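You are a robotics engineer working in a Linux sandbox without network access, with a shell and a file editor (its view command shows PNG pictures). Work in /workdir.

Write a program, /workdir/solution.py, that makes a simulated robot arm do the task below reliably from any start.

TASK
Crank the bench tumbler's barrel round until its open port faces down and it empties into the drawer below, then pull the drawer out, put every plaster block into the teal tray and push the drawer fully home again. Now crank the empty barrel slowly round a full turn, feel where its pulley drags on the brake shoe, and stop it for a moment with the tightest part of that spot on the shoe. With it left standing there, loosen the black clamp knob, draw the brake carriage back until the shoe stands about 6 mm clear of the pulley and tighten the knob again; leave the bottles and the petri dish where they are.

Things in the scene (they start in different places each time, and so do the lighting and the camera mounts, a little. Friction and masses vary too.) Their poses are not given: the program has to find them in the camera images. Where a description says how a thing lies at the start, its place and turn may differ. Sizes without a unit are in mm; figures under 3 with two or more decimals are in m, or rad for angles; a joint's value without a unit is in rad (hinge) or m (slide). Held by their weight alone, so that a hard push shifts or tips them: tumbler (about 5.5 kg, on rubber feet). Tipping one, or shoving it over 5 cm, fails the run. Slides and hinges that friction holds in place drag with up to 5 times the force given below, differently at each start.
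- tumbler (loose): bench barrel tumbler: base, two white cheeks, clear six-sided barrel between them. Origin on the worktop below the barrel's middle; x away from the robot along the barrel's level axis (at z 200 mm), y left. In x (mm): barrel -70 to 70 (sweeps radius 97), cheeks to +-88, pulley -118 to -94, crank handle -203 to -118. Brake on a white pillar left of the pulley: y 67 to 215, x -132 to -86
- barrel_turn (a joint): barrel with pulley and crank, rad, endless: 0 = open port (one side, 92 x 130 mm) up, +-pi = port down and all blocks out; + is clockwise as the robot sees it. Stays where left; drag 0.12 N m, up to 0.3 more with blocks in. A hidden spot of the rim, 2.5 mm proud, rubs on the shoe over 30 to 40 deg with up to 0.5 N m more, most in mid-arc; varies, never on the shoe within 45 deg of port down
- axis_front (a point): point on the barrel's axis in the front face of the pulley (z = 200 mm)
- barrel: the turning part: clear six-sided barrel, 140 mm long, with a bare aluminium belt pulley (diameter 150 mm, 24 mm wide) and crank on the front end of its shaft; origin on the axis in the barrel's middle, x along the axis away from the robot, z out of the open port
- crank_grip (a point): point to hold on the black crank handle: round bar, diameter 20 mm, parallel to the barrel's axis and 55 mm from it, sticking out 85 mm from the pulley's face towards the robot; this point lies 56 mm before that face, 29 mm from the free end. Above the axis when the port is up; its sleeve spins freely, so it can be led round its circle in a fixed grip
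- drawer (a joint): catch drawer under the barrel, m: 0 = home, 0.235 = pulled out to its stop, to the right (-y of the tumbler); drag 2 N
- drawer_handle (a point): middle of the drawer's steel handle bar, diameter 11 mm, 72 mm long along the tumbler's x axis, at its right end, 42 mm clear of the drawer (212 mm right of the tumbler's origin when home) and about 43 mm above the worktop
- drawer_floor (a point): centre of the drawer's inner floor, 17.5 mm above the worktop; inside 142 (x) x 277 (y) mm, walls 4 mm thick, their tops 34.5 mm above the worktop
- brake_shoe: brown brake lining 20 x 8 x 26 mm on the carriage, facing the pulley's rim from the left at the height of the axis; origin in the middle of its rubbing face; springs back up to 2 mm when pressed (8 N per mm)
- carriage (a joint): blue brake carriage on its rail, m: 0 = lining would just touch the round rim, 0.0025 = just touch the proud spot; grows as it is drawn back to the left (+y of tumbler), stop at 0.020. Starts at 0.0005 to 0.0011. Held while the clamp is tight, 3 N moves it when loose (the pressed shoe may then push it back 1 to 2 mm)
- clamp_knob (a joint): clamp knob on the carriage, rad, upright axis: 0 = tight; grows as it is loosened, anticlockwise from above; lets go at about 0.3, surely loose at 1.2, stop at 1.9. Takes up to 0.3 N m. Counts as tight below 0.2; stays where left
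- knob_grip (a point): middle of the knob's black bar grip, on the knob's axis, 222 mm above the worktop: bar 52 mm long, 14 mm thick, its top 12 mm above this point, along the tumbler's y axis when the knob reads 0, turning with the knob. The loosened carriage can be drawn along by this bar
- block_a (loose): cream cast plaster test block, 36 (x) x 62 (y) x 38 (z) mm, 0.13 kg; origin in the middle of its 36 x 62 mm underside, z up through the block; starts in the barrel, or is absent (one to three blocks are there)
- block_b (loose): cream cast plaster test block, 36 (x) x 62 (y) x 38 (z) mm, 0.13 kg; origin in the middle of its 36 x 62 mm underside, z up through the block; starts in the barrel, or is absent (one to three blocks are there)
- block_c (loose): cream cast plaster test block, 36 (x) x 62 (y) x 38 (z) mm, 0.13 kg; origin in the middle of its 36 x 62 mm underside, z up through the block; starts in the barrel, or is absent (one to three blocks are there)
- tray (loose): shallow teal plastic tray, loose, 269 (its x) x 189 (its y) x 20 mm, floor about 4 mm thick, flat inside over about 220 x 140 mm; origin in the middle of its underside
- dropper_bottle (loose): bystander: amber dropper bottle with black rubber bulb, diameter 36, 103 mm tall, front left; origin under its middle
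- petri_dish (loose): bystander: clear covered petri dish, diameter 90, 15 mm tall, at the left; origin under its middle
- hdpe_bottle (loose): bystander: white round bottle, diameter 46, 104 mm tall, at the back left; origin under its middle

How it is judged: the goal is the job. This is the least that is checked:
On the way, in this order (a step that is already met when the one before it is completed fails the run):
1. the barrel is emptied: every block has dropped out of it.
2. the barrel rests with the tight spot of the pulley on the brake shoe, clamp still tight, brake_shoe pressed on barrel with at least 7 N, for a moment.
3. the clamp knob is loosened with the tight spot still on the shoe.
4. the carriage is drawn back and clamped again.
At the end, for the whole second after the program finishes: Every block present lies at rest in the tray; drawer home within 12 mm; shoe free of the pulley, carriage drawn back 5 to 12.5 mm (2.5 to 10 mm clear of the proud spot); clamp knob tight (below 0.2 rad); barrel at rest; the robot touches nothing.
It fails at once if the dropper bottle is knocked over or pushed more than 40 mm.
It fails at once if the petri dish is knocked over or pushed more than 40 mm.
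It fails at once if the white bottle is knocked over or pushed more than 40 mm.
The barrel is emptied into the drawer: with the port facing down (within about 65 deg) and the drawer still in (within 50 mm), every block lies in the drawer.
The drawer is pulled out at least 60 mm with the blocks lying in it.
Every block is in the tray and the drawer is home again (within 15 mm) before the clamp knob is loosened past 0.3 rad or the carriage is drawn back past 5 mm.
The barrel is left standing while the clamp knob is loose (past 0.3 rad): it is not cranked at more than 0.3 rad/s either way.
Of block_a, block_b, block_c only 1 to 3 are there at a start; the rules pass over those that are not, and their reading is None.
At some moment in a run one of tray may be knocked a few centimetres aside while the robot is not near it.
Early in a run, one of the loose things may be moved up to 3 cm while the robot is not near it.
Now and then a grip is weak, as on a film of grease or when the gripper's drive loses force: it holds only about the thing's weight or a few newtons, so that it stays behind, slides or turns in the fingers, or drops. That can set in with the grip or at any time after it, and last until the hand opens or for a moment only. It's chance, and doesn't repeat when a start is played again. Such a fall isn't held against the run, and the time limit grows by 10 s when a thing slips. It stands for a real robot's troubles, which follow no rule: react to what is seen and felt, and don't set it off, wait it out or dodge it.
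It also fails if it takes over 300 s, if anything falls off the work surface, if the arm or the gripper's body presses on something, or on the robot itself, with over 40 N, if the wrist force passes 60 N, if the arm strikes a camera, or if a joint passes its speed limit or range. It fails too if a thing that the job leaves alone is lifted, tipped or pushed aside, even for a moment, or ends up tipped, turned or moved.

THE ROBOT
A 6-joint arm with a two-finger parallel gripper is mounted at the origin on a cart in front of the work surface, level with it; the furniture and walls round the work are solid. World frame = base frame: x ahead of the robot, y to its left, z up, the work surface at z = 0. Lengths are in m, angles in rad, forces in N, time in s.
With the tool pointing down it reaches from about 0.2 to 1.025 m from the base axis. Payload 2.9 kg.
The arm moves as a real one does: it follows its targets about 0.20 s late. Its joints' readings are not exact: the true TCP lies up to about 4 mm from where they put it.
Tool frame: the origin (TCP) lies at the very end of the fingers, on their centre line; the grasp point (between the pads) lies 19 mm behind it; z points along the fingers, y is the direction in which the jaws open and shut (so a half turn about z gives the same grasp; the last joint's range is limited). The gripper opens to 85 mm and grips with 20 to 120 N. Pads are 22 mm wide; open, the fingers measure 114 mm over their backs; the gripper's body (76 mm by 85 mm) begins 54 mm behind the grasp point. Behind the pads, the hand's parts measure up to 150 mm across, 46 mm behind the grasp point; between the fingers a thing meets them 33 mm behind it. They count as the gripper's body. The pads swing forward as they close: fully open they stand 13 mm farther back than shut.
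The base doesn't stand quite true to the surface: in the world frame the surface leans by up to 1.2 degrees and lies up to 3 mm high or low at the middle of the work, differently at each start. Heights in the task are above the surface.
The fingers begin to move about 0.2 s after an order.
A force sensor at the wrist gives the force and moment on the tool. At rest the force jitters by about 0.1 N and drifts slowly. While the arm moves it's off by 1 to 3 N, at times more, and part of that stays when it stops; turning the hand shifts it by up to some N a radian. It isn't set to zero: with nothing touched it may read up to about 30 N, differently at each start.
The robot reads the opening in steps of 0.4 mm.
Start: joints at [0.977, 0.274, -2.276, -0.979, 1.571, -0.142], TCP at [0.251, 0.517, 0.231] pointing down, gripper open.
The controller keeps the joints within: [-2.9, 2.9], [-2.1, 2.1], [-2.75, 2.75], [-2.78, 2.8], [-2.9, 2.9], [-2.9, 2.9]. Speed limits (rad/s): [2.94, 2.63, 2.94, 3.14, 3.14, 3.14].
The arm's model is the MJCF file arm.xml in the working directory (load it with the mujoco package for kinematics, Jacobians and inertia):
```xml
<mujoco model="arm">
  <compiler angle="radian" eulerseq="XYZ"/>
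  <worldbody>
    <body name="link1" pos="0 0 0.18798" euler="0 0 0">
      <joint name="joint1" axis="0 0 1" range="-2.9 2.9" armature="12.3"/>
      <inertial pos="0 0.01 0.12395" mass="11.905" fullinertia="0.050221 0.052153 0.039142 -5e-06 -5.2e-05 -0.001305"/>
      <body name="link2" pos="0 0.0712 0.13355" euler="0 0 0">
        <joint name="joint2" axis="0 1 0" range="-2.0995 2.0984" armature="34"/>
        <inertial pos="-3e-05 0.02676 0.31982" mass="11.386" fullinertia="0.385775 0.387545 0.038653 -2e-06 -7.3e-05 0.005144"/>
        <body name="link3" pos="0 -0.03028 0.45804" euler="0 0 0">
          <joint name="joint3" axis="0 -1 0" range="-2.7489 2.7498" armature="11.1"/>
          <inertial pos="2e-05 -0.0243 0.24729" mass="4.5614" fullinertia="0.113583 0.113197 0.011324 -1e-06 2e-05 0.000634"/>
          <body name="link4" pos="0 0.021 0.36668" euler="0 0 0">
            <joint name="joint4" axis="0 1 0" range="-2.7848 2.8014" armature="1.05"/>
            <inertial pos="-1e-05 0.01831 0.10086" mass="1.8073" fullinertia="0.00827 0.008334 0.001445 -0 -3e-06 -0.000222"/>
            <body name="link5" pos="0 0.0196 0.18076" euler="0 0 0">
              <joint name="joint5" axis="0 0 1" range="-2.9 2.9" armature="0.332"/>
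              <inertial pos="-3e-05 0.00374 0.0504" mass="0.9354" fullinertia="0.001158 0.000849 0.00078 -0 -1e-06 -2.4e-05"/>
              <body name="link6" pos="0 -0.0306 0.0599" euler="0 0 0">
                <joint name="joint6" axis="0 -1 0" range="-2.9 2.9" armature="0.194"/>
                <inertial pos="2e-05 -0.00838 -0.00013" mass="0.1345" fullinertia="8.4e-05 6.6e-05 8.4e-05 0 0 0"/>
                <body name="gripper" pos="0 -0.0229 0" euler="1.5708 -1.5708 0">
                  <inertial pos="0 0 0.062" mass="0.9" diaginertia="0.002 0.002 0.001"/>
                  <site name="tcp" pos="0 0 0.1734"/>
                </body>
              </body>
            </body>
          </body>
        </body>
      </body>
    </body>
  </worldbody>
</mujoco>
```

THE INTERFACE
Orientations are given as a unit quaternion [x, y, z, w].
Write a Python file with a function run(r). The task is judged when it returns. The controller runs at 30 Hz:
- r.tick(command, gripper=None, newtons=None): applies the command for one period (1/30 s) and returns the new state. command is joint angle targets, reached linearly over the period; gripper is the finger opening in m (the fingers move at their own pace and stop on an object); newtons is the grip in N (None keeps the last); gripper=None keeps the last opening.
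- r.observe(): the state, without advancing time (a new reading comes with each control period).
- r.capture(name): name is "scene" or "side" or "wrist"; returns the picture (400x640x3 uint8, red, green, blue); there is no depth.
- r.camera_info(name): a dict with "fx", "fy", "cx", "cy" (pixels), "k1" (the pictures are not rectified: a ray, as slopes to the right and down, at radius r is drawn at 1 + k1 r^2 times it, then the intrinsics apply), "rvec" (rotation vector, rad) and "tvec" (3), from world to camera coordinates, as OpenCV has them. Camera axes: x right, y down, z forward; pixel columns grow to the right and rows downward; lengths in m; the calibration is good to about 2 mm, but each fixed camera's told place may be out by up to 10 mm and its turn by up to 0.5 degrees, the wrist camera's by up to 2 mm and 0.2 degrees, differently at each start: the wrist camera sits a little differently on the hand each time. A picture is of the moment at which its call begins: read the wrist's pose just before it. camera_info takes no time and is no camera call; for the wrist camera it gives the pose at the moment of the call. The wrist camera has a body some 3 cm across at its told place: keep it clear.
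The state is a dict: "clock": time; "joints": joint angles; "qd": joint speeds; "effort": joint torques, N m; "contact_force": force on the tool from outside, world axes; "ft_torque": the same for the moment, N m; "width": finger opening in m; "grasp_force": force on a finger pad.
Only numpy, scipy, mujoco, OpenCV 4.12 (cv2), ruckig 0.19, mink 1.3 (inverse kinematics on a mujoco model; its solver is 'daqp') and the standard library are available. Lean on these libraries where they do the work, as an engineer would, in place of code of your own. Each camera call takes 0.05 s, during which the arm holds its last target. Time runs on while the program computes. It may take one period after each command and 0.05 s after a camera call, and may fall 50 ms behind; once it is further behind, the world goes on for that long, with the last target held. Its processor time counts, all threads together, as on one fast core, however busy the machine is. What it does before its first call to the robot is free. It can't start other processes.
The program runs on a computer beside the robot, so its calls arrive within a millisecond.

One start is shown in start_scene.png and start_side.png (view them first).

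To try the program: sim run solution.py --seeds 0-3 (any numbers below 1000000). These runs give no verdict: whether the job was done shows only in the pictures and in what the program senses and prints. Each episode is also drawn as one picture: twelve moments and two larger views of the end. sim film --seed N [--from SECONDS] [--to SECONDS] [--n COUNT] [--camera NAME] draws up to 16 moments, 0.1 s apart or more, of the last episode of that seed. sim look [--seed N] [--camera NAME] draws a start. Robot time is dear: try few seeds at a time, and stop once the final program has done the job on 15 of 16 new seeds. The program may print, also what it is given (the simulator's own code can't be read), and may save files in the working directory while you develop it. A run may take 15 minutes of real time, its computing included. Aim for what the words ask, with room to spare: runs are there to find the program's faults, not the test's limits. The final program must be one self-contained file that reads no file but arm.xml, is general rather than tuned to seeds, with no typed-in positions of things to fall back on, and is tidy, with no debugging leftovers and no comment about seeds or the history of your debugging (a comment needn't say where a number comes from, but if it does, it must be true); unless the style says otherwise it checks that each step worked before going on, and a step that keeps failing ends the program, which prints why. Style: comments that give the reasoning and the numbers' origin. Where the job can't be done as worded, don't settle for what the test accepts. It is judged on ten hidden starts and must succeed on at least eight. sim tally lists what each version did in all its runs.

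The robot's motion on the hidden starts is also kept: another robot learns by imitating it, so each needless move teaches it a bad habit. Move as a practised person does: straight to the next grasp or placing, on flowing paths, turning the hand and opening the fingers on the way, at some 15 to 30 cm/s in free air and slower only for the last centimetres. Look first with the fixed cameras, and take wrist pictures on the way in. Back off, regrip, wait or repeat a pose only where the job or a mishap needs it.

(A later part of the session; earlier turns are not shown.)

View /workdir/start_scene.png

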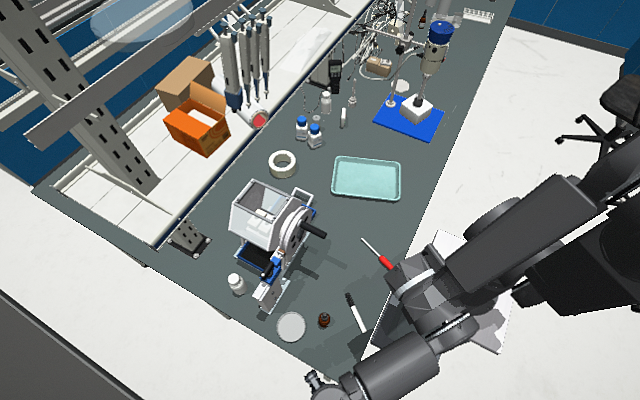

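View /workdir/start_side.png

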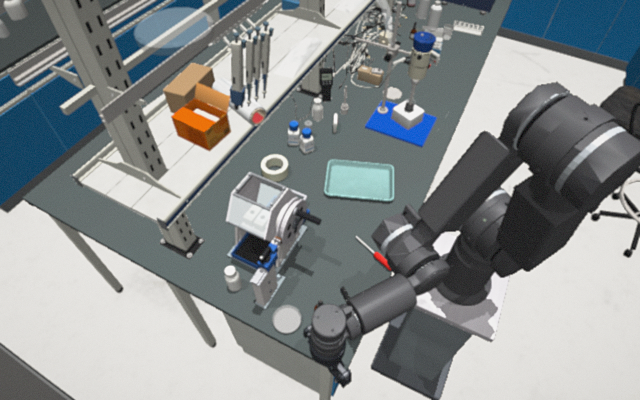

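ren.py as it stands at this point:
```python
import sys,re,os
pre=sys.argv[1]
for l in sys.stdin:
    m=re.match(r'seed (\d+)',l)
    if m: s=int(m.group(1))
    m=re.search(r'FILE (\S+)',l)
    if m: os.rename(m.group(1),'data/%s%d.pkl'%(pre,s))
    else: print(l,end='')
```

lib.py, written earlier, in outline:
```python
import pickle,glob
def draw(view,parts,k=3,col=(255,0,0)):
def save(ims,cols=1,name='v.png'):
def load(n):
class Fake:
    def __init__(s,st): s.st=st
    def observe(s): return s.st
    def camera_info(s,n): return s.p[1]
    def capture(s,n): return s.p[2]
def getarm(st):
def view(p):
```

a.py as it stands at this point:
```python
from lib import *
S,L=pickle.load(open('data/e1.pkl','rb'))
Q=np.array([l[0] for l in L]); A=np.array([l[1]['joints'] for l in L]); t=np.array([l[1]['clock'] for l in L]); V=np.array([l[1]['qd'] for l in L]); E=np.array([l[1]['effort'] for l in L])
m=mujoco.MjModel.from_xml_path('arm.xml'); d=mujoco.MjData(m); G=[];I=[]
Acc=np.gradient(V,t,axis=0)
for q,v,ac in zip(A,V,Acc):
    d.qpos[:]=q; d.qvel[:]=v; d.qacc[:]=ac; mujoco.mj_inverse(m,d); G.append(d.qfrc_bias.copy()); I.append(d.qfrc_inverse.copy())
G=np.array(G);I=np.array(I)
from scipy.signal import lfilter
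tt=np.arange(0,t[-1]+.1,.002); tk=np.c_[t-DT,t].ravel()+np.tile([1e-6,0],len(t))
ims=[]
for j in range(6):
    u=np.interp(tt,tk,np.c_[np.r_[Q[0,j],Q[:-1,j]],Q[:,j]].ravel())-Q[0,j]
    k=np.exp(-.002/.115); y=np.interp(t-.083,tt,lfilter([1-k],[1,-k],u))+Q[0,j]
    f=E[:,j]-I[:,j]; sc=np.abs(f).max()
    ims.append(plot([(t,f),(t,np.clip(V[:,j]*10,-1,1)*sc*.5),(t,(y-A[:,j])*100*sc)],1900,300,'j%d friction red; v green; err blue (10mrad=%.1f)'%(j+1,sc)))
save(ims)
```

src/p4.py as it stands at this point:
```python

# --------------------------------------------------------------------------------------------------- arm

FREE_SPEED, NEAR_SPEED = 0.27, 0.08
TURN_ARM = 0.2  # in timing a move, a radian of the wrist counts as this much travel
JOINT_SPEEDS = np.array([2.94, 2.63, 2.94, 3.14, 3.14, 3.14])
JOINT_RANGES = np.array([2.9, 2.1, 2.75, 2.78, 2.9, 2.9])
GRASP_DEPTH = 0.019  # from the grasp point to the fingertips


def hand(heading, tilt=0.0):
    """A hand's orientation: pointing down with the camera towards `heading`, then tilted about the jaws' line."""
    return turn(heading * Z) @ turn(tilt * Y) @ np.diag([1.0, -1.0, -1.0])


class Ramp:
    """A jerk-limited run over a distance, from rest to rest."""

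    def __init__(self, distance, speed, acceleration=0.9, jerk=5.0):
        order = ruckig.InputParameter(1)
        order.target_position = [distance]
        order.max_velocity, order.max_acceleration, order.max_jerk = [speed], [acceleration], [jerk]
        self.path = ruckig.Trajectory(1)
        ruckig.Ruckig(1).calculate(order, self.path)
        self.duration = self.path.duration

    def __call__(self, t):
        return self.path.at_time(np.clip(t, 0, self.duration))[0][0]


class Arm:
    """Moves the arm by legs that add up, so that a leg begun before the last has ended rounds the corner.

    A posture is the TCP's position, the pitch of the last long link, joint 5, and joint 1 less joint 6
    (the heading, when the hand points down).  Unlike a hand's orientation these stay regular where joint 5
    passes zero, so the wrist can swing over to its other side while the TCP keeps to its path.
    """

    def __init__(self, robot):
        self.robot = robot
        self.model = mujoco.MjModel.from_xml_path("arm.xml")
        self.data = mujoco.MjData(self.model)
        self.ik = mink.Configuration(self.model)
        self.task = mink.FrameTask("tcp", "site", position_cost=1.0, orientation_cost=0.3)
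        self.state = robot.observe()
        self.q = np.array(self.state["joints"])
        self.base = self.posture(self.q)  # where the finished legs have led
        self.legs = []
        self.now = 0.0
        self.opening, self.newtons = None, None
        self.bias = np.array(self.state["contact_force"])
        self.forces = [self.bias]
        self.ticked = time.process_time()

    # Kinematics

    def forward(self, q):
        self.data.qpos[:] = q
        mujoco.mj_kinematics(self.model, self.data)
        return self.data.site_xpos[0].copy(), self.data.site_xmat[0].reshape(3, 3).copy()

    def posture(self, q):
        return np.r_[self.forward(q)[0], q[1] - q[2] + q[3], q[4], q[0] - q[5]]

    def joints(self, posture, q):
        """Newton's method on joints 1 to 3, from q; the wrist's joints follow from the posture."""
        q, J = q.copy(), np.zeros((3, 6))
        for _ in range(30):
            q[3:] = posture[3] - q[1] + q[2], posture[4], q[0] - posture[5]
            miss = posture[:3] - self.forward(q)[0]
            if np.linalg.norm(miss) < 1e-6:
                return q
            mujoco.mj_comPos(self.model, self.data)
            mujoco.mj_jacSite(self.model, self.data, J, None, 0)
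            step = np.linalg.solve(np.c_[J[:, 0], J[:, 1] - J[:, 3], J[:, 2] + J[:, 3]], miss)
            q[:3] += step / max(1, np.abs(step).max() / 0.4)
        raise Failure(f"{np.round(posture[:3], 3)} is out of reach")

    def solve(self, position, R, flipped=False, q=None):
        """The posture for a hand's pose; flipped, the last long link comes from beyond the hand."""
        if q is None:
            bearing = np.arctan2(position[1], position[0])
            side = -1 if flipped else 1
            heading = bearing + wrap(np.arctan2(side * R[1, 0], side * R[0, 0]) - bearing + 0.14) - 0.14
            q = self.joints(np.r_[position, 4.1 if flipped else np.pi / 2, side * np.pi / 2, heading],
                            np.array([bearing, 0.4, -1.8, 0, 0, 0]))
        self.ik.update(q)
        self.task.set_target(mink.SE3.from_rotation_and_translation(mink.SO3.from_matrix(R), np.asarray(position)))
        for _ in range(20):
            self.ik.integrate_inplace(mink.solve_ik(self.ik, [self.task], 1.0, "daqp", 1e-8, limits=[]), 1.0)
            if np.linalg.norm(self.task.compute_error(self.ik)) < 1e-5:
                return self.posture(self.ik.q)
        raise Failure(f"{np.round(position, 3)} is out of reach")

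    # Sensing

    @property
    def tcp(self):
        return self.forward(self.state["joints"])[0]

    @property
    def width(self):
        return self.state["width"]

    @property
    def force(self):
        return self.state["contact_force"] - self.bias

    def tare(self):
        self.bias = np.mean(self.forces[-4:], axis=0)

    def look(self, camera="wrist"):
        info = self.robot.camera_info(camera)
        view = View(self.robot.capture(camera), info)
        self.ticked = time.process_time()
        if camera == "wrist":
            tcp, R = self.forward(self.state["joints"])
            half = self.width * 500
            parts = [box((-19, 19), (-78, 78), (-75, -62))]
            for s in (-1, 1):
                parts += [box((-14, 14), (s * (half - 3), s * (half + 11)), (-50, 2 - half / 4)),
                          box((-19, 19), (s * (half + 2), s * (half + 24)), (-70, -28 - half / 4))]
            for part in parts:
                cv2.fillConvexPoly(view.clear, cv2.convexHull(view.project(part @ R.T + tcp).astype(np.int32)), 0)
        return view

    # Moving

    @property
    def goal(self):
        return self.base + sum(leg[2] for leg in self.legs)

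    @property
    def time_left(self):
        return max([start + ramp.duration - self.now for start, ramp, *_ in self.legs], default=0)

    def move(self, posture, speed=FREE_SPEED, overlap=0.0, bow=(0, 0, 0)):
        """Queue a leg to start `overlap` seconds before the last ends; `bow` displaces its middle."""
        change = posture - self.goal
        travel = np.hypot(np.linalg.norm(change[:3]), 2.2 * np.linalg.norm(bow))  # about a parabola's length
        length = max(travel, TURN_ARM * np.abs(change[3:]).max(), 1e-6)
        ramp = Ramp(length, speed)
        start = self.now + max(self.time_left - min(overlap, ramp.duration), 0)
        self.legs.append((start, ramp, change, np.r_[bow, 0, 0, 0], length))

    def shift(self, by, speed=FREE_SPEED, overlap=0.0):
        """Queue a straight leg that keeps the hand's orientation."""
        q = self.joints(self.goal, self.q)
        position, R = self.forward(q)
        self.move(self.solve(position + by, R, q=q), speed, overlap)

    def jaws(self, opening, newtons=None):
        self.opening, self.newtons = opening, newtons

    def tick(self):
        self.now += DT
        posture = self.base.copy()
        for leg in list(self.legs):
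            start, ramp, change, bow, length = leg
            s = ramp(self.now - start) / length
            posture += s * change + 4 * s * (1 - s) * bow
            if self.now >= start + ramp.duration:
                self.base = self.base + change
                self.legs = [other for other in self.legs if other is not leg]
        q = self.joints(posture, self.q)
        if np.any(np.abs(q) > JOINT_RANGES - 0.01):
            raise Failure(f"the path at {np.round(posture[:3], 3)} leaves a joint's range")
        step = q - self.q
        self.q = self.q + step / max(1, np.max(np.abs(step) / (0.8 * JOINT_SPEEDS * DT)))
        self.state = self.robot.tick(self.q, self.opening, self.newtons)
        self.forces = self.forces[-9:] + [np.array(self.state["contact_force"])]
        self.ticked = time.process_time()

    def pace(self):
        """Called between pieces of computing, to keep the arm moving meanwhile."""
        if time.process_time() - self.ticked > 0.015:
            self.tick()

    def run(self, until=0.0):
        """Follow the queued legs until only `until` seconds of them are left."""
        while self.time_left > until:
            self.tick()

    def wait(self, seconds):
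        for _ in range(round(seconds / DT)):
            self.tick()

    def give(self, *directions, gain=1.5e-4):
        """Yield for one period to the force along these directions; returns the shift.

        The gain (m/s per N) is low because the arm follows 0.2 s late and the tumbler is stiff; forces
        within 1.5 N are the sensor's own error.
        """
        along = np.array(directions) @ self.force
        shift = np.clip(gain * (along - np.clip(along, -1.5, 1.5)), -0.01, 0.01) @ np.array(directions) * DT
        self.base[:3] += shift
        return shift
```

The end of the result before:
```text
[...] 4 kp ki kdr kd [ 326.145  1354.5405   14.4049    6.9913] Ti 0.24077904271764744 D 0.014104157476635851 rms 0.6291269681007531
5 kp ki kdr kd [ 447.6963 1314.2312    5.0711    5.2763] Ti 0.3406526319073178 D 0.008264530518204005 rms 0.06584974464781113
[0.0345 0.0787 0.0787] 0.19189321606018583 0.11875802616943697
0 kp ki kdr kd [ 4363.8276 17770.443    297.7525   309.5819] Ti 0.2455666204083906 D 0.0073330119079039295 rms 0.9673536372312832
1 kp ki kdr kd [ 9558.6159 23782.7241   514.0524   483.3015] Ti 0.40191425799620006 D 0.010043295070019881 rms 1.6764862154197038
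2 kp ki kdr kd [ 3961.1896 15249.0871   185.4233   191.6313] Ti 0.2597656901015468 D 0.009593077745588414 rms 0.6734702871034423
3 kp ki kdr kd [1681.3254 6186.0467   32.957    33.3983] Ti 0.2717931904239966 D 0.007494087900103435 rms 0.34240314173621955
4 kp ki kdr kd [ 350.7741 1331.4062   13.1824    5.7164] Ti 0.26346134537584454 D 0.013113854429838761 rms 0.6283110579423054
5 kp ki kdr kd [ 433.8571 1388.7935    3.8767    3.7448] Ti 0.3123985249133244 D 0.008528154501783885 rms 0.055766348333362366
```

```bash
cd /workdir; cat > job1.py <<'E'
def run(r):
    a=Arm(r); R=hand(np.pi,np.radians(35)); c=np.array([.40,.12,.39])
    a.move(a.solve(c+.055*spoke(0),R,True),bow=[0,0,.03]); a.run(); a.wait(.8)
    e=a.state['effort'].copy(); a.data.qpos[:]=a.q; mujoco.mj_forward(a.model,a.data); s=-np.sign(e-a.data.qfrc_bias)
    note('step')
    for d,n in ((.002,20),(0,12),(-.001,12),(0,12)):
        for _ in range(n): a.state=r.tick(a.q+s*d)
    note('circle'); a0=0
    for by,w in ((2*np.pi,.9),(-1.5,.5)):
        ramp=Ramp(by,w,2,8); t=0
        while t<ramp.duration+.3:
            t+=DT; a.base=a.solve(c+.055*spoke(a0+ramp(t)),R,q=a.q); a.tick()
        a0+=by
E
cat src/p*.py job1.py rec.py > dev.py; sim run dev.py --seeds 5 | python3 ren.py i
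cat > a.py <<'E'
from lib import *
T,P,N=load('i5'); t0=N[0][0]; i0=[i for i,x in enumerate(T) if x[3]['clock']>=t0][0]
for q,g,n,s in T[i0-1:i0+58]:
    print('%.3f'%(s['clock']-t0),np.round((q-T[i0][0])*1000,1)[1],np.round((s['joints']-T[i0][0])*1000,2),np.round(s['effort']-T[i0][3]['effort'],2))
E
python3 a.py
```

```text
seed 5: ran (18.57 s)
  peaks (forces smoothed over 0.04 s; joint_speed as a share of its limit): {'wrist_N': 0.99, 'joint_speed': 0.57}
  printed:
seed 5 drawn, picture: /workdir/pics/film_22_5.png
1 run
-0.033 0.0 [ 0.49 -0.36 -0.33 -0.15  0.18  0.26] [ 0.05 -0.19  0.03  0.01  0.03  0.01]
0.000 0.0 [ 0.37 -0.32 -0.28 -0.13  0.14  0.22] [0. 0. 0. 0. 0. 0.]
0.033 -2.0 [ 0.27 -0.27 -0.22 -0.1   0.12  0.21] [-0.02  0.12 -0.01  0.02  0.01  0.  ]
0.067 -2.0 [ 0.21 -0.24 -0.18 -0.1   0.12  0.18] [ 1.03 -1.77 -0.68 -0.17  0.05  0.03]
0.100 -2.0 [ 0.22 -0.24 -0.19 -0.1   0.11  0.17] [ 3.66 -6.4  -2.43 -0.78  0.24  0.14]
0.133 -2.0 [ 0.2  -0.24 -0.18 -0.1   0.11  0.18] [ 5.6  -9.84 -3.95 -1.41  0.45  0.28]
0.167 -2.0 [ 0.22 -0.24 -0.18 -0.08  0.1   0.18] [  7.01 -12.53  -5.25  -2.     0.66   0.44]
0.200 -2.0 [ 0.2  -0.24 -0.19 -0.1   0.11  0.18] [  8.15 -14.82  -6.43  -2.58   0.86   0.6 ]
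0.233 -2.0 [ 0.22 -0.24 -0.18 -0.09  0.11  0.19] [  9.19 -16.9   -7.53  -3.14   1.05   0.72]
0.267 -2.0 [ 0.21 -0.23 -0.19 -0.1   0.11  0.18] [ 10.19 -18.9   -8.58  -3.66   1.24   0.84]
0.300 -2.0 [ 0.2  -0.23 -0.18 -0.09  0.12  0.18] [ 11.17 -20.87  -9.6   -4.15   1.42   0.97]
0.333 -2.0 [ 0.22 -0.23 -0.18 -0.09  0.12  0.19] [ 12.2  -22.84 -10.61  -4.64   1.59   1.09]
0.367 -2.0 [ 0.2  -0.24 -0.19 -0.09  0.09  0.19] [ 13.19 -24.78 -11.58  -5.12   1.74   1.2 ]
0.400 -2.0 [ 0.21 -0.23 -0.18 -0.09  0.11  0.19] [ 14.22 -26.74 -12.56  -5.57   1.9    1.31]
0.433 -2.0 [ 0.21 -0.22 -0.18 -0.1   0.1   0.19] [ 15.29 -28.72 -13.51  -6.01   2.05   1.4 ]
0.467 -2.0 [ 0.22 -0.25 -0.17 -0.11  0.11  0.19] [ 16.36 -30.71 -14.48  -6.46   2.21   1.52]
0.500 -2.0 [ 0.22 -0.24 -0.18 -0.09  0.11  0.18] [ 17.43 -32.7  -15.44  -6.89   2.36   1.63]
0.533 -2.0 [ 0.22 -0.24 -0.19 -0.09  0.11  0.19] [ 18.48 -34.7  -16.38  -7.33   2.51   1.73]
0.567 -2.0 [ 0.21 -0.24 -0.2  -0.09  0.11  0.18] [ 19.57 -36.69 -17.33  -7.77   2.65   1.82]
0.600 -2.0 [ 0.22 -0.24 -0.18 -0.11  0.12  0.18] [ 20.67 -38.69 -18.3   -8.21   2.81   1.91]
0.633 -2.0 [ 0.21 -0.23 -0.18 -0.08  0.11  0.18] [ 21.75 -40.7  -19.25  -8.62   2.95   2.03]
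0.667 -2.0 [ 0.22 -0.24 -0.18 -0.09  0.12  0.18] [ 22.85 -42.71 -20.2   -9.04   3.1    2.12]
0.700 0.0 [ 0.23 -0.24 -0.19 -0.1   0.11  0.18] [ 23.93 -44.73 -21.14  -9.48   3.24   2.24]
0.733 0.0 [ 0.21 -0.25 -0.18 -0.1   0.12  0.19] [ 23.5  -44.34 -21.28  -9.68   3.33   2.29]
0.767 0.0 [ 0.22 -0.23 -0.19 -0.09  0.12  0.19] [ 21.46 -41.23 -20.28  -9.49   3.28   2.27]
0.800 0.0 [ 0.23 -0.25 -0.19 -0.1   0.12  0.19] [ 20.49 -39.51 -19.63  -9.27   3.24   2.21]
0.833 0.0 [ 0.22 -0.23 -0.19 -0.1   0.12  0.19] [ 20.05 -38.57 -19.17  -9.08   3.15   2.16]
0.867 0.0 [ 0.23 -0.25 -0.18 -0.1   0.11  0.17] [ 19.85 -38.02 -18.84  -8.89   3.08   2.1 ]
0.900 0.0 [ 0.21 -0.23 -0.19 -0.1   0.1   0.18] [ 19.79 -37.67 -18.6   -8.76   3.03   2.07]
0.933 0.0 [ 0.23 -0.24 -0.2  -0.1   0.11  0.18] [ 19.76 -37.41 -18.4   -8.65   2.97   2.03]
0.967 0.0 [ 0.2  -0.23 -0.18 -0.11  0.11  0.17] [ 19.74 -37.18 -18.24  -8.54   2.94   1.97]
1.000 0.0 [ 0.23 -0.24 -0.18 -0.09  0.13  0.19] [ 19.7  -36.98 -18.08  -8.46   2.9    1.95]
1.033 0.0 [ 0.22 -0.23 -0.18 -0.1   0.12  0.19] [ 19.65 -36.76 -17.97  -8.39   2.88   1.93]
1.067 0.0 [ 0.22 -0.24 -0.19 -0.1   0.11  0.19] [ 19.62 -36.54 -17.85  -8.36   2.85   1.91]
1.100 1.0 [ 0.21 -0.24 -0.18 -0.09  0.11  0.18] [ 19.6  -36.3  -17.79  -8.28   2.84   1.9 ]
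1.133 1.0 [ 0.21 -0.23 -0.17 -0.1   0.11  0.18] [ 18.81 -34.85 -17.3   -8.16   2.79   1.85]
1.167 1.0 [ 0.22 -0.24 -0.18 -0.1   0.11  0.18] [ 17.16 -32.04 -16.26  -7.81   2.69   1.8 ]
1.200 1.0 [ 0.23 -0.24 -0.19 -0.11  0.11  0.19] [ 16.03 -29.9  -15.36  -7.46   2.56   1.7 ]
1.233 1.0 [ 0.23 -0.26 -0.18 -0.09  0.11  0.17] [ 15.13 -28.2  -14.56  -7.11   2.43   1.62]
1.267 1.0 [ 0.22 -0.23 -0.18 -0.1   0.11  0.18] [ 14.35 -26.63 -13.81  -6.78   2.33   1.52]
1.300 1.0 [ 0.22 -0.23 -0.19 -0.11  0.11  0.2 ] [ 13.65 -25.19 -13.1   -6.47   2.22   1.44]
1.333 1.0 [ 0.2  -0.24 -0.18 -0.1   0.11  0.19] [ 12.97 -23.79 -12.45  -6.18   2.12   1.35]
1.367 1.0 [ 0.23 -0.23 -0.18 -0.11  0.1   0.17] [ 12.28 -22.39 -11.79  -5.88   2.     1.28]
1.400 1.0 [ 0.21 -0.24 -0.2  -0.09  0.11  0.19] [ 11.57 -21.01 -11.17  -5.63   1.9    1.21]
1.433 1.0 [ 0.21 -0.25 -0.19 -0.09  0.09  0.18] [ 10.87 -19.63 -10.51  -5.35   1.81   1.12]
1.467 1.0 [ 0.22 -0.24 -0.19 -0.11  0.1   0.18] [ 10.17 -18.24  -9.9   -5.1    1.73   1.06]
1.500 0.0 [ 0.22 -0.24 -0.19 -0.11  0.11  0.18] [  9.44 -16.84  -9.26  -4.83   1.63   0.99]
1.533 0.0 [ 0.23 -0.24 -0.19 -0.1   0.12  0.19] [  9.47 -16.64  -9.04  -4.69   1.57   0.96]
1.567 0.0 [ 0.23 -0.24 -0.18 -0.1   0.12  0.18] [ 10.31 -17.8   -9.39  -4.74   1.58   0.94]
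1.600 0.0 [ 0.21 -0.24 -0.18 -0.11  0.1   0.18] [ 10.61 -18.26  -9.56  -4.82   1.59   0.95]
1.633 0.0 [ 0.21 -0.24 -0.19 -0.09  0.12  0.18] [ 10.64 -18.32  -9.64  -4.88   1.62   0.98]
1.667 0.0 [ 0.21 -0.25 -0.17 -0.1   0.11  0.17] [ 10.54 -18.18  -9.68  -4.95   1.64   0.98]
1.700 0.0 [ 0.21 -0.24 -0.19 -0.11  0.12  0.18] [ 10.38 -17.94  -9.65  -4.96   1.65   0.99]
1.733 0.0 [ 0.23 -0.24 -0.18 -0.1   0.11  0.18] [ 10.21 -17.68  -9.62  -4.99   1.66   0.98]
1.767 0.0 [ 0.22 -0.24 -0.19 -0.11  0.11  0.18] [ 10.01 -17.38  -9.55  -5.01   1.67   0.99]
1.800 0.0 [ 0.22 -0.23 -0.17 -0.1   0.11  0.17] [  9.83 -17.08  -9.47  -5.02   1.68   0.99]
1.833 0.0 [ 0.21 -0.25 -0.18 -0.11  0.12  0.2 ] [  9.66 -16.78  -9.37  -5.01   1.67   0.99]
1.867 0.0 [ 0.21 -0.24 -0.2  -0.1   0.12  0.17] [  9.49 -16.48  -9.29  -5.01   1.67   0.98]
1.900 -0.0 [ 0.22 -0.23 -0.19 -0.09  0.1   0.18] [  9.34 -16.17  -9.22  -5.     1.68   0.98]
```

```bash
cd /workdir; cat > idn2.py <<'E'
from lib import *
from scipy.signal import lfilter
from scipy.optimize import least_squares
T,P,N=load('i5'); t=np.array([x[3]['clock'] for x in T]); Q=np.array([x[0] for x in T]); A=np.array([x[3]['joints'] for x in T]); E=np.array([x[3]['effort'] for x in T]);V=np.array([x[3]['qd'] for x in T])
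t0,t1=N[0][0],N[1][0]; k=(t>t0+.09)&(t<=t1); h=.0005; tt=np.arange(t0-.2,t1+.1,h)
def lp(u,tau): a=np.exp(-h/abs(tau)); return lfilter([1-a],[1,-a],u)
for j in range(6):
    i0=np.argmax(t>=t0); u=np.interp(tt,t,Q[:,j]-Q[i0,j]); e0=Q[i0,j]-A[k,j].mean()
    def res(p,show=False):
        r=lp(lp(u,p[1]),p[2]); f=lambda y:np.interp(t[k]-p[0],tt,y)
        X_=np.c_[f(r),f(np.cumsum(r)*h)+e0*(t[k]-t0),f(np.gradient(r,h)),np.ones(k.sum())]; c=np.linalg.lstsq(X_,E[k,j],rcond=None)[0]
        if show: print(j,p,p.sum(),c[:3],'Ti %.3f Td %.3f'%(c[0]/c[1],c[2]/c[0]),(X_@c-E[k,j]).std())
        return X_@c-E[k,j]
    s=least_squares(res,[.03,.13,.03],diff_step=1e-3); res(s.x,True)
m=mujoco.MjModel.from_xml_path('arm.xml'); d=mujoco.MjData(m); G=[]
for q,v in zip(A,V): d.qpos[:]=q; d.qvel[:]=v; mujoco.mj_forward(m,d); G.append(d.qfrc_bias.copy())
F=E-np.array(G); k=t>t1
for j in range(6):
    kk=k&(np.abs(V[:,j])>.01); print(j,np.linalg.lstsq(np.c_[np.sign(V[kk,j]),V[kk,j],np.ones(kk.sum())],F[kk,j],rcond=None)[0])
a=getarm(T[0][3]); p=np.array([a.forward(q)[0] for q in A[k]])-[.40,.12,.39]
ims=[plot([(t[k],p[:,0]*1000),(t[k],np.hypot(p[:,1],p[:,2])*1000-55)],1400,title='x red radial green')]
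ims.append(plot([(t[k],V[k,j]) for j in range(6)],1400))
ims.append(plot([(t[k],F[k,j]/[16,48,19,6.3,2.3,1.85][j]) for j in range(6)],1400))
Fc=np.array([x[3]['contact_force'] for x in T]); ims.append(plot([(t[k],Fc[k,j]-Fc[k,j][0]) for j in range(3)],1400))
save(ims)
E
python3 idn2.py
```

View /workdir/v.png

```text
0 [0.0388 0.1645 0.0514] 0.25462410834775967 [ 5599.9681 18754.7577   608.0748] Ti 0.299 Td 0.109 0.02292451486028543
1 [0.0344 0.0245 0.0245] 0.08339407666114082 [ 4827.9845 33728.5332    26.9854] Ti 0.143 Td 0.006 0.06953050990456704
2 [0.0381 0.0573 0.0573] 0.15273593942011782 [ 3207.5569 15718.8268   110.1875] Ti 0.204 Td 0.034 0.02507939331386366
3 [0.0385 0.0814 0.0814] 0.20136514571424974 [1723.1618 6731.6488   57.063 ] Ti 0.256 Td 0.033 0.007623709925681475
4 [0.0113 0.1205 0.044 ] 0.17574765679476334 [ 532.8687 2285.582    -6.5428] Ti 0.233 Td -0.012 0.0057492183040189744
5 [0.0017 0.0755 0.0755] 0.1528066234165472 [ 335.2817 1645.5054   -7.5724] Ti 0.204 Td -0.023 0.006657917324703769
0 [16.0007 14.1614 -0.6779]
1 [49.6124 33.7466 -0.1089]
2 [17.6058 13.7307 -0.0738]
3 [6.2814 3.2294 0.057 ]
4 [2.2669 0.9657 0.0084]
5 [1.8498 0.8633 0.0001]
```

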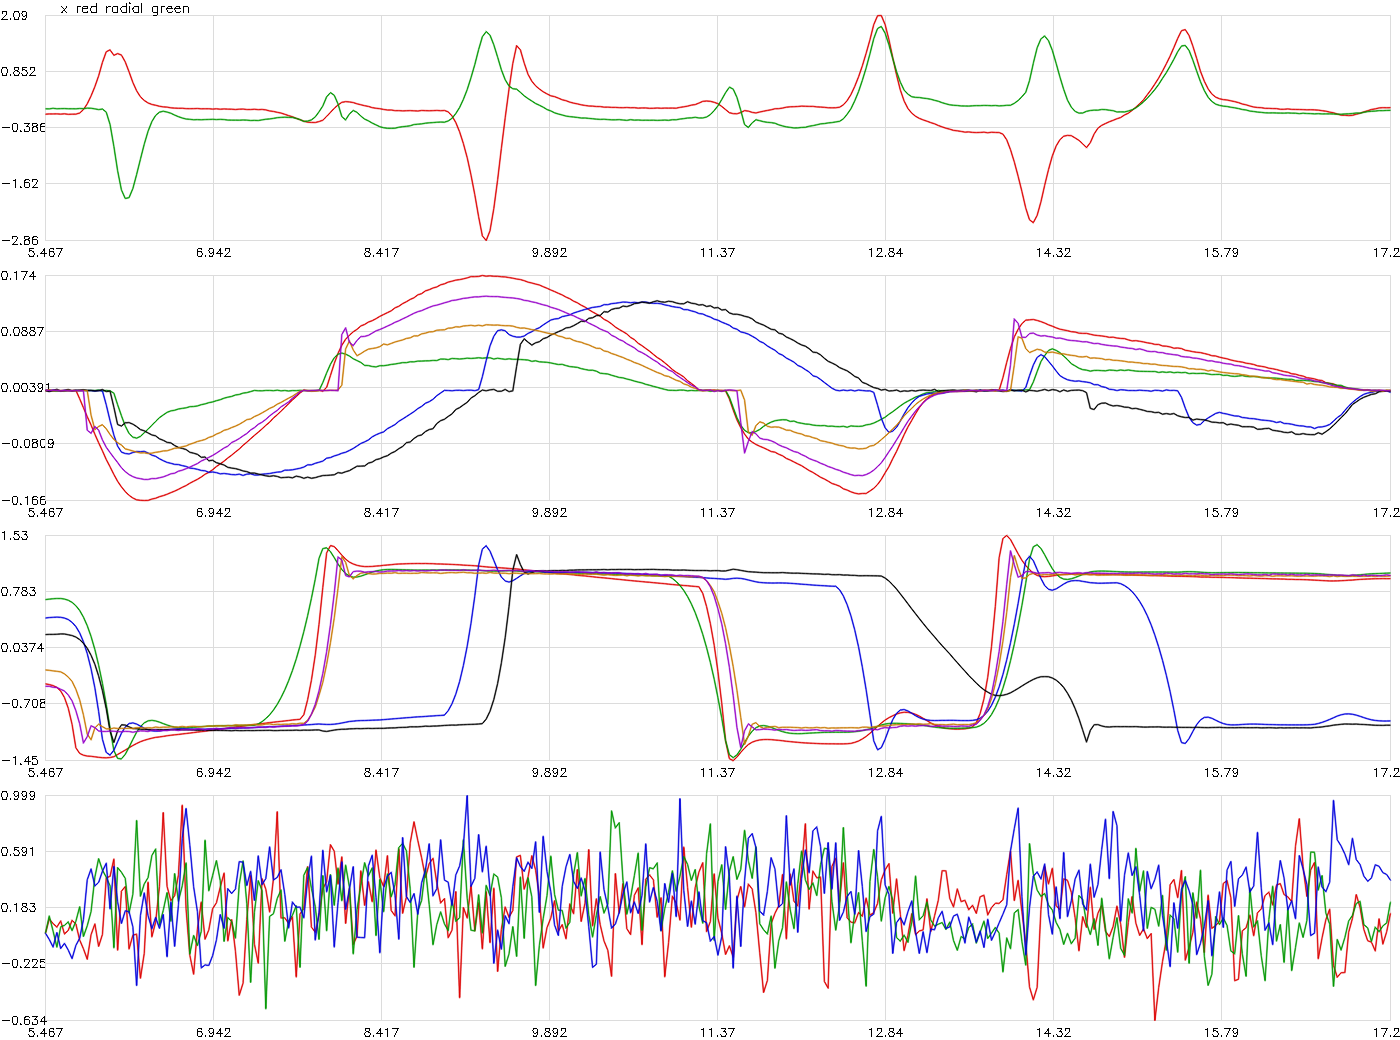

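```bash
cd /workdir; cat >> idn2.py <<'E'
k=(t>t0+.09)&(t<=t1); i0=np.argmax(t>=t0)
def res(p,show=False):
    o=[]
    for j in range(6):
        u=np.interp(tt,t,Q[:,j]-Q[i0,j]); e0=Q[i0,j]-A[k,j].mean(); r=lp(lp(u,p[1]),p[2]); f=lambda y:np.interp(t[k]-p[0],tt,y)
        X_=np.c_[f(r),f(np.cumsum(r)*h)+e0*(t[k]-t0),f(np.gradient(r,h)),np.ones(k.sum())]; c=np.linalg.lstsq(X_,E[k,j],rcond=None)[0]
        if show: print(j,c[:3],'Ti %.3f Td %.3f'%(c[0]/c[1],c[2]/c[0]),(X_@c-E[k,j]).std())
        o.append((X_@c-E[k,j])/c[0]*1000)
    return np.concatenate(o)
s=least_squares(lambda p:res([p[0],p[1],.195-p.sum()]),[.035,.085],diff_step=1e-3); p=[*s.x,.195-s.x.sum()]; print(p); res(p,True)
E
python3 idn2.py | tail -7
```

```text
[np.float64(0.038162759011616074), np.float64(0.07840581740061554), np.float64(0.07843142358776839)]
0 [ 4533.02   18459.2247   421.1226] Ti 0.246 Td 0.093 0.05019161541733163
1 [ 8605.5193 34371.0952   652.2617] Ti 0.250 Td 0.076 0.024639298222765928
2 [ 3874.617  15706.8552   213.446 ] Ti 0.247 Td 0.055 0.02713979348170128
3 [1679.4321 6742.6978   51.0087] Ti 0.249 Td 0.030 0.008396729063119389
4 [ 574.751  2302.9151   11.6963] Ti 0.250 Td 0.020 0.006833000513623537
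5 [ 406.24   1645.747     7.3125] Ti 0.247 Td 0.018 0.007338903504588682
```

```bash
cd /workdir; cat > fake.py <<'E'
import numpy as np, mujoco
class Sim:
    KP=np.array([4533,8605,3875,1679,575,406.]); KD=np.array([421,652,213,51,11.7,7.3]); FC=np.array([16,49,18,6.3,2.27,1.85]); B=np.array([14,34,13.7,3.2,.97,.86])
    def __init__(s,q,fs=1.0,env=None):
        s.m=mujoco.MjModel.from_xml_path('arm.xml'); s.d=mujoco.MjData(s.m); s.h=1/30/32; s.q=np.array(q,float); s.v=np.zeros(6); s.env=env
        s.r1=s.q.copy(); s.r2=s.q.copy(); s.u=s.q.copy(); s.buf=[s.q.copy()]*36; s.I=np.zeros(6); s.t=0; s.F=np.zeros(3); s.tau=np.zeros(6); s.fc=s.FC*fs; s.rng=np.random.default_rng(0); s.J=np.zeros((3,6)); s.M=np.zeros((6,6)); s.dyn()
    def dyn(s):
        s.d.qpos[:]=s.q; s.d.qvel[:]=s.v; mujoco.mj_forward(s.m,s.d); mujoco.mj_jacSite(s.m,s.d,s.J,None,0); s.q0=s.q.copy(); s.p0=s.d.site_xpos[0].copy()
        s.Md=np.array([s.unitM(j) for j in range(6)])
    def unitM(s,j):
        r=np.zeros(6); mujoco.mj_mulM(s.m,s.d,r,np.eye(6)[j]); return r[j]
    def observe(s): return dict(clock=s.t,joints=s.q+s.rng.normal(0,1e-5,6),qd=s.v+s.rng.normal(0,6e-4,6),effort=s.tau+s.d.qfrc_bias,contact_force=s.F+s.rng.normal(0,.3,3),ft_torque=np.zeros(3),width=.018,grasp_force=50)
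    def tick(s,q,g=None,n=None):
        u0=s.u; s.u=np.array(q); h=s.h; s.dyn()
        for i in range(32):
            s.buf.append(u0+(s.u-u0)*(i+1)/32); u=s.buf.pop(0); s.r1+=(u-s.r1)*h/.0784; rd=(s.r1-s.r2)/.0784; s.r2+=rd*h
            e=s.r2-s.q
            if np.abs(rd).max()<.35: s.I+=e*h*4*s.KP
            s.tau=s.KP*e+s.KD*(rd-s.v)+s.I
            p=s.p0+s.J@(s.q-s.q0)
            if s.env: s.F=s.env(p,s.J@s.v)
            net=s.tau+s.J.T@s.F-s.B*s.v
            f=s.fc*(1+.2*np.exp(-np.abs(s.v)/.004)); vn=s.v+net*h/s.Md; s.v=np.sign(vn)*np.maximum(np.abs(vn)-f*h/s.Md,0); s.q=s.q+s.v*h
        s.t+=1/30; return s.observe()
E
python3 - <<'E'
import re
s=open('/workdir/src/p4.py').read()
s=s.replace('''GRASP_DEPTH =''','''# The joints' dry friction (N m) and their servos' integral gains (N m per rad s), read from the efforts
# in slow moves and in steps too small to move the joints.
JOINT_FRICTION = np.array([16, 49, 18, 6.3, 2.3, 1.85])
SERVO_INTEGRAL = np.array([18450, 34400, 15700, 6740, 2300, 1645])
GRASP_DEPTH =''')
s=s.replace('''class Arm:''','''class FrictionLead:
    """Gets a joint through its dry friction when it reverses.

    Left alone the joint sticks until its servo has gathered enough error, and the TCP strays 2 to 3 mm:
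    more than 60 N on the rigid crank.  A brief extra target gives the servo that error at once.
    """

    def __init__(self, load):
        self.load = np.clip(load / JOINT_FRICTION, -1, 1)  # -1 or 1 when a joint is about to slide that way
        self.owed = np.zeros(6)  # error times time, still to be handed out
        self.queue = [np.zeros(6)] * PAR['delay']  # the effort answers a target sooner than the motion does

    def __call__(self, step):
        load = np.clip(self.load + step / PAR['band'], -1, 1)
        self.queue.append(PAR['k']*(load - self.load) * JOINT_FRICTION / SERVO_INTEGRAL)
        self.load = load
        self.owed += self.queue.pop(0)
        share = self.owed * PAR['share']  # about 0.1 s to decay; any faster and the servo overshoots
        self.owed -= share
        return share / DT

PAR=dict(delay=2,band=1e-4,k=1.,share=.25)

class Arm:''')
s=s.replace('''        self.q = self.q + step / max(1, np.max(np.abs(step) / (0.8 * JOINT_SPEEDS * DT)))
        self.state = self.robot.tick(self.q, self.opening, self.newtons)''','''        self.q = self.q + step / max(1, np.max(np.abs(step) / (0.8 * JOINT_SPEEDS * DT)))
        self.state = self.robot.tick(self.q + (self.lead(step) if self.lead else 0), self.opening, self.newtons)''')
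s=s.replace('''        self.now = 0.0
''','''        self.now = 0.0
        self.lead = None
''')
s=s.replace('''    def jaws(self''','''    def begin_fine_work(self):
        """From rest, start leading the joints through their friction, from the load they now bear."""
        self.data.qpos[:] = self.state["joints"]
        mujoco.mj_forward(self.model, self.data)
        self.lead = FrictionLead(self.state["effort"] - self.data.qfrc_bias)

    def jaws(self''')
open('/workdir/src/p4.py','w').write(s)
E
cat > t1.py <<'E'
from lib import *
from fake import Sim
from multiprocessing import Pool
def trial(par,w=.6,gain=1.5e-4,free=False,err=(1,.7),fs=1,lead=True,c=np.array([.42,.12,.187]),drag=6,seq=None):
    PAR.update(par); R=hand(np.pi,np.radians(35))
    a=Arm(Sim([0.977, 0.274, -2.276, -0.979, 1.571, -0.142])); p0=c+.055*spoke(np.pi)
    q=a.joints(a.solve(p0+[-.01,0,.03],R,True),np.array([.3,.4,-1.8,0,0,0])); s=Sim(q,fs); a=Arm(s); a.move(a.solve(p0,R,True),.08); a.run(); a.wait(.6)
    pg=a.tcp; a0=np.pi+err[0]/55; ct=pg-.055*spoke(a0); ax=turn([0,err[1]/110,err[1]/110])@X; ang=[a0]
    def env(p,v):
        d=p-ct; x=d@ax; r=d-x*ax; n=unit(r); t=np.cross(ax,n); A=np.arctan2(-n[1],n[2]); e=wrap(A-ang[0]); ft=np.clip(20e3*.055*e,-drag,drag); ang[0]=A-ft/20e3/.055
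        return -(45e3*(np.linalg.norm(r)-.055)+200*v@n)*n-(25e3*x+100*v@ax)*ax-ft*t
    if not free: s.env=env
    if lead: a.begin_fine_work()
    cen=c.copy(); A0=np.pi; log=[]
    for by in seq or (2*np.pi,-1.5):
        ramp=Ramp(by,w,1,4); t=0
        while t<ramp.duration+.3:
            t+=DT; n=unit((a.tcp-cen)*[0,1,1]); cen=cen+a.give(n,X,gain=gain)
            a.base=a.solve(cen+.055*spoke(A0+ramp(t)),R,q=a.q); a.tick()
            log.append([s.t,s.F@n,s.F[0]] if not free else [s.t,1000*(np.linalg.norm((a.tcp-cen)[1:])-.055),1000*(a.tcp-cen)[0]])
        A0+=by
    return np.array(log)
def one(k):
    L=trial(k[0],**k[1]); m=np.hypot(L[:,1],L[:,2]); return '%s %s max %.2f rms %.2f'%(k[0],k[1],m.max(),np.sqrt((m**2).mean()))
base=dict(PAR)
if __name__=='__main__':
    K=[(base,dict(free=True,lead=False,w=.9))]+[(dict(base,delay=d,share=sh,band=b),dict(free=True,w=.7)) for d in (0,1,2,3) for sh in (.2,.27,.35) for b in (3e-5,1e-4)]
    for r in Pool(4).map(one,K): print(r)
E
time python3 t1.py
```

```text
{'delay': 2, 'band': 0.0001, 'k': 1.0, 'share': 0.25} {'free': True, 'lead': False, 'w': 0.9} max 4.11 rms 1.17
{'delay': 0, 'band': 3e-05, 'k': 1.0, 'share': 0.2} {'free': True, 'w': 0.7} max 0.82 rms 0.22
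{'delay': 0, 'band': 0.0001, 'k': 1.0, 'share': 0.2} {'free': True, 'w': 0.7} max 0.82 rms 0.21
{'delay': 0, 'band': 3e-05, 'k': 1.0, 'share': 0.27} {'free': True, 'w': 0.7} max 0.82 rms 0.21
{'delay': 0, 'band': 0.0001, 'k': 1.0, 'share': 0.27} {'free': True, 'w': 0.7} max 0.82 rms 0.20
{'delay': 0, 'band': 3e-05, 'k': 1.0, 'share': 0.35} {'free': True, 'w': 0.7} max 0.91 rms 0.31
{'delay': 0, 'band': 0.0001, 'k': 1.0, 'share': 0.35} {'free': True, 'w': 0.7} max 0.82 rms 0.29
{'delay': 1, 'band': 3e-05, 'k': 1.0, 'share': 0.2} {'free': True, 'w': 0.7} max 0.82 rms 0.21
{'delay': 1, 'band': 0.0001, 'k': 1.0, 'share': 0.2} {'free': True, 'w': 0.7} max 0.82 rms 0.20
{'delay': 1, 'band': 3e-05, 'k': 1.0, 'share': 0.27} {'free': True, 'w': 0.7} max 0.82 rms 0.20
{'delay': 1, 'band': 0.0001, 'k': 1.0, 'share': 0.27} {'free': True, 'w': 0.7} max 0.82 rms 0.19
{'delay': 1, 'band': 3e-05, 'k': 1.0, 'share': 0.35} {'free': True, 'w': 0.7} max 0.83 rms 0.31
{'delay': 1, 'band': 0.0001, 'k': 1.0, 'share': 0.35} {'free': True, 'w': 0.7} max 0.82 rms 0.29
{'delay': 2, 'band': 3e-05, 'k': 1.0, 'share': 0.2} {'free': True, 'w': 0.7} max 0.82 rms 0.20
{'delay': 2, 'band': 0.0001, 'k': 1.0, 'share': 0.2} {'free': True, 'w': 0.7} max 0.82 rms 0.20
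{'delay': 2, 'band': 3e-05, 'k': 1.0, 'share': 0.27} {'free': True, 'w': 0.7} max 0.82 rms 0.20
{'delay': 2, 'band': 0.0001, 'k': 1.0, 'share': 0.27} {'free': True, 'w': 0.7} max 0.82 rms 0.19
{'delay': 2, 'band': 3e-05, 'k': 1.0, 'share': 0.35} {'free': True, 'w': 0.7} max 0.82 rms 0.30
{'delay': 2, 'band': 0.0001, 'k': 1.0, 'share': 0.35} {'free': True, 'w': 0.7} max 0.82 rms 0.29
{'delay': 3, 'band': 3e-05, 'k': 1.0, 'share': 0.2} {'free': True, 'w': 0.7} max 0.82 rms 0.20
{'delay': 3, 'band': 0.0001, 'k': 1.0, 'share': 0.2} {'free': True, 'w': 0.7} max 0.82 rms 0.21
{'delay': 3, 'band': 3e-05, 'k': 1.0, 'share': 0.27} {'free': True, 'w': 0.7} max 0.82 rms 0.20
{'delay': 3, 'band': 0.0001, 'k': 1.0, 'share': 0.27} {'free': True, 'w': 0.7} max 0.82 rms 0.19
{'delay': 3, 'band': 3e-05, 'k': 1.0, 'share': 0.35} {'free': True, 'w': 0.7} max 0.82 rms 0.30
{'delay': 3, 'band': 0.0001, 'k': 1.0, 'share': 0.35} {'free': True, 'w': 0.7} max 0.82 rms 0.28

real	0m6.933s
user	0m23.654s
sys	0m0.232s
```

```bash
cd /workdir; cat > t2.py <<'E'
from t1 import *
ims=[]
for k in (dict(free=True,w=.7),dict(lead=False),dict(),dict(gain=5e-5),dict(gain=1e-4,w=.9),dict(gain=1e-4,fs=1.15),dict(gain=1e-4,fs=.85)):
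    L=trial(base,**k); ims.append(plot([(L[:,0],L[:,1]),(L[:,0],L[:,2])],1400,200,str(k)))
save(ims)
E
python3 t2.py
```

View /workdir/v.png

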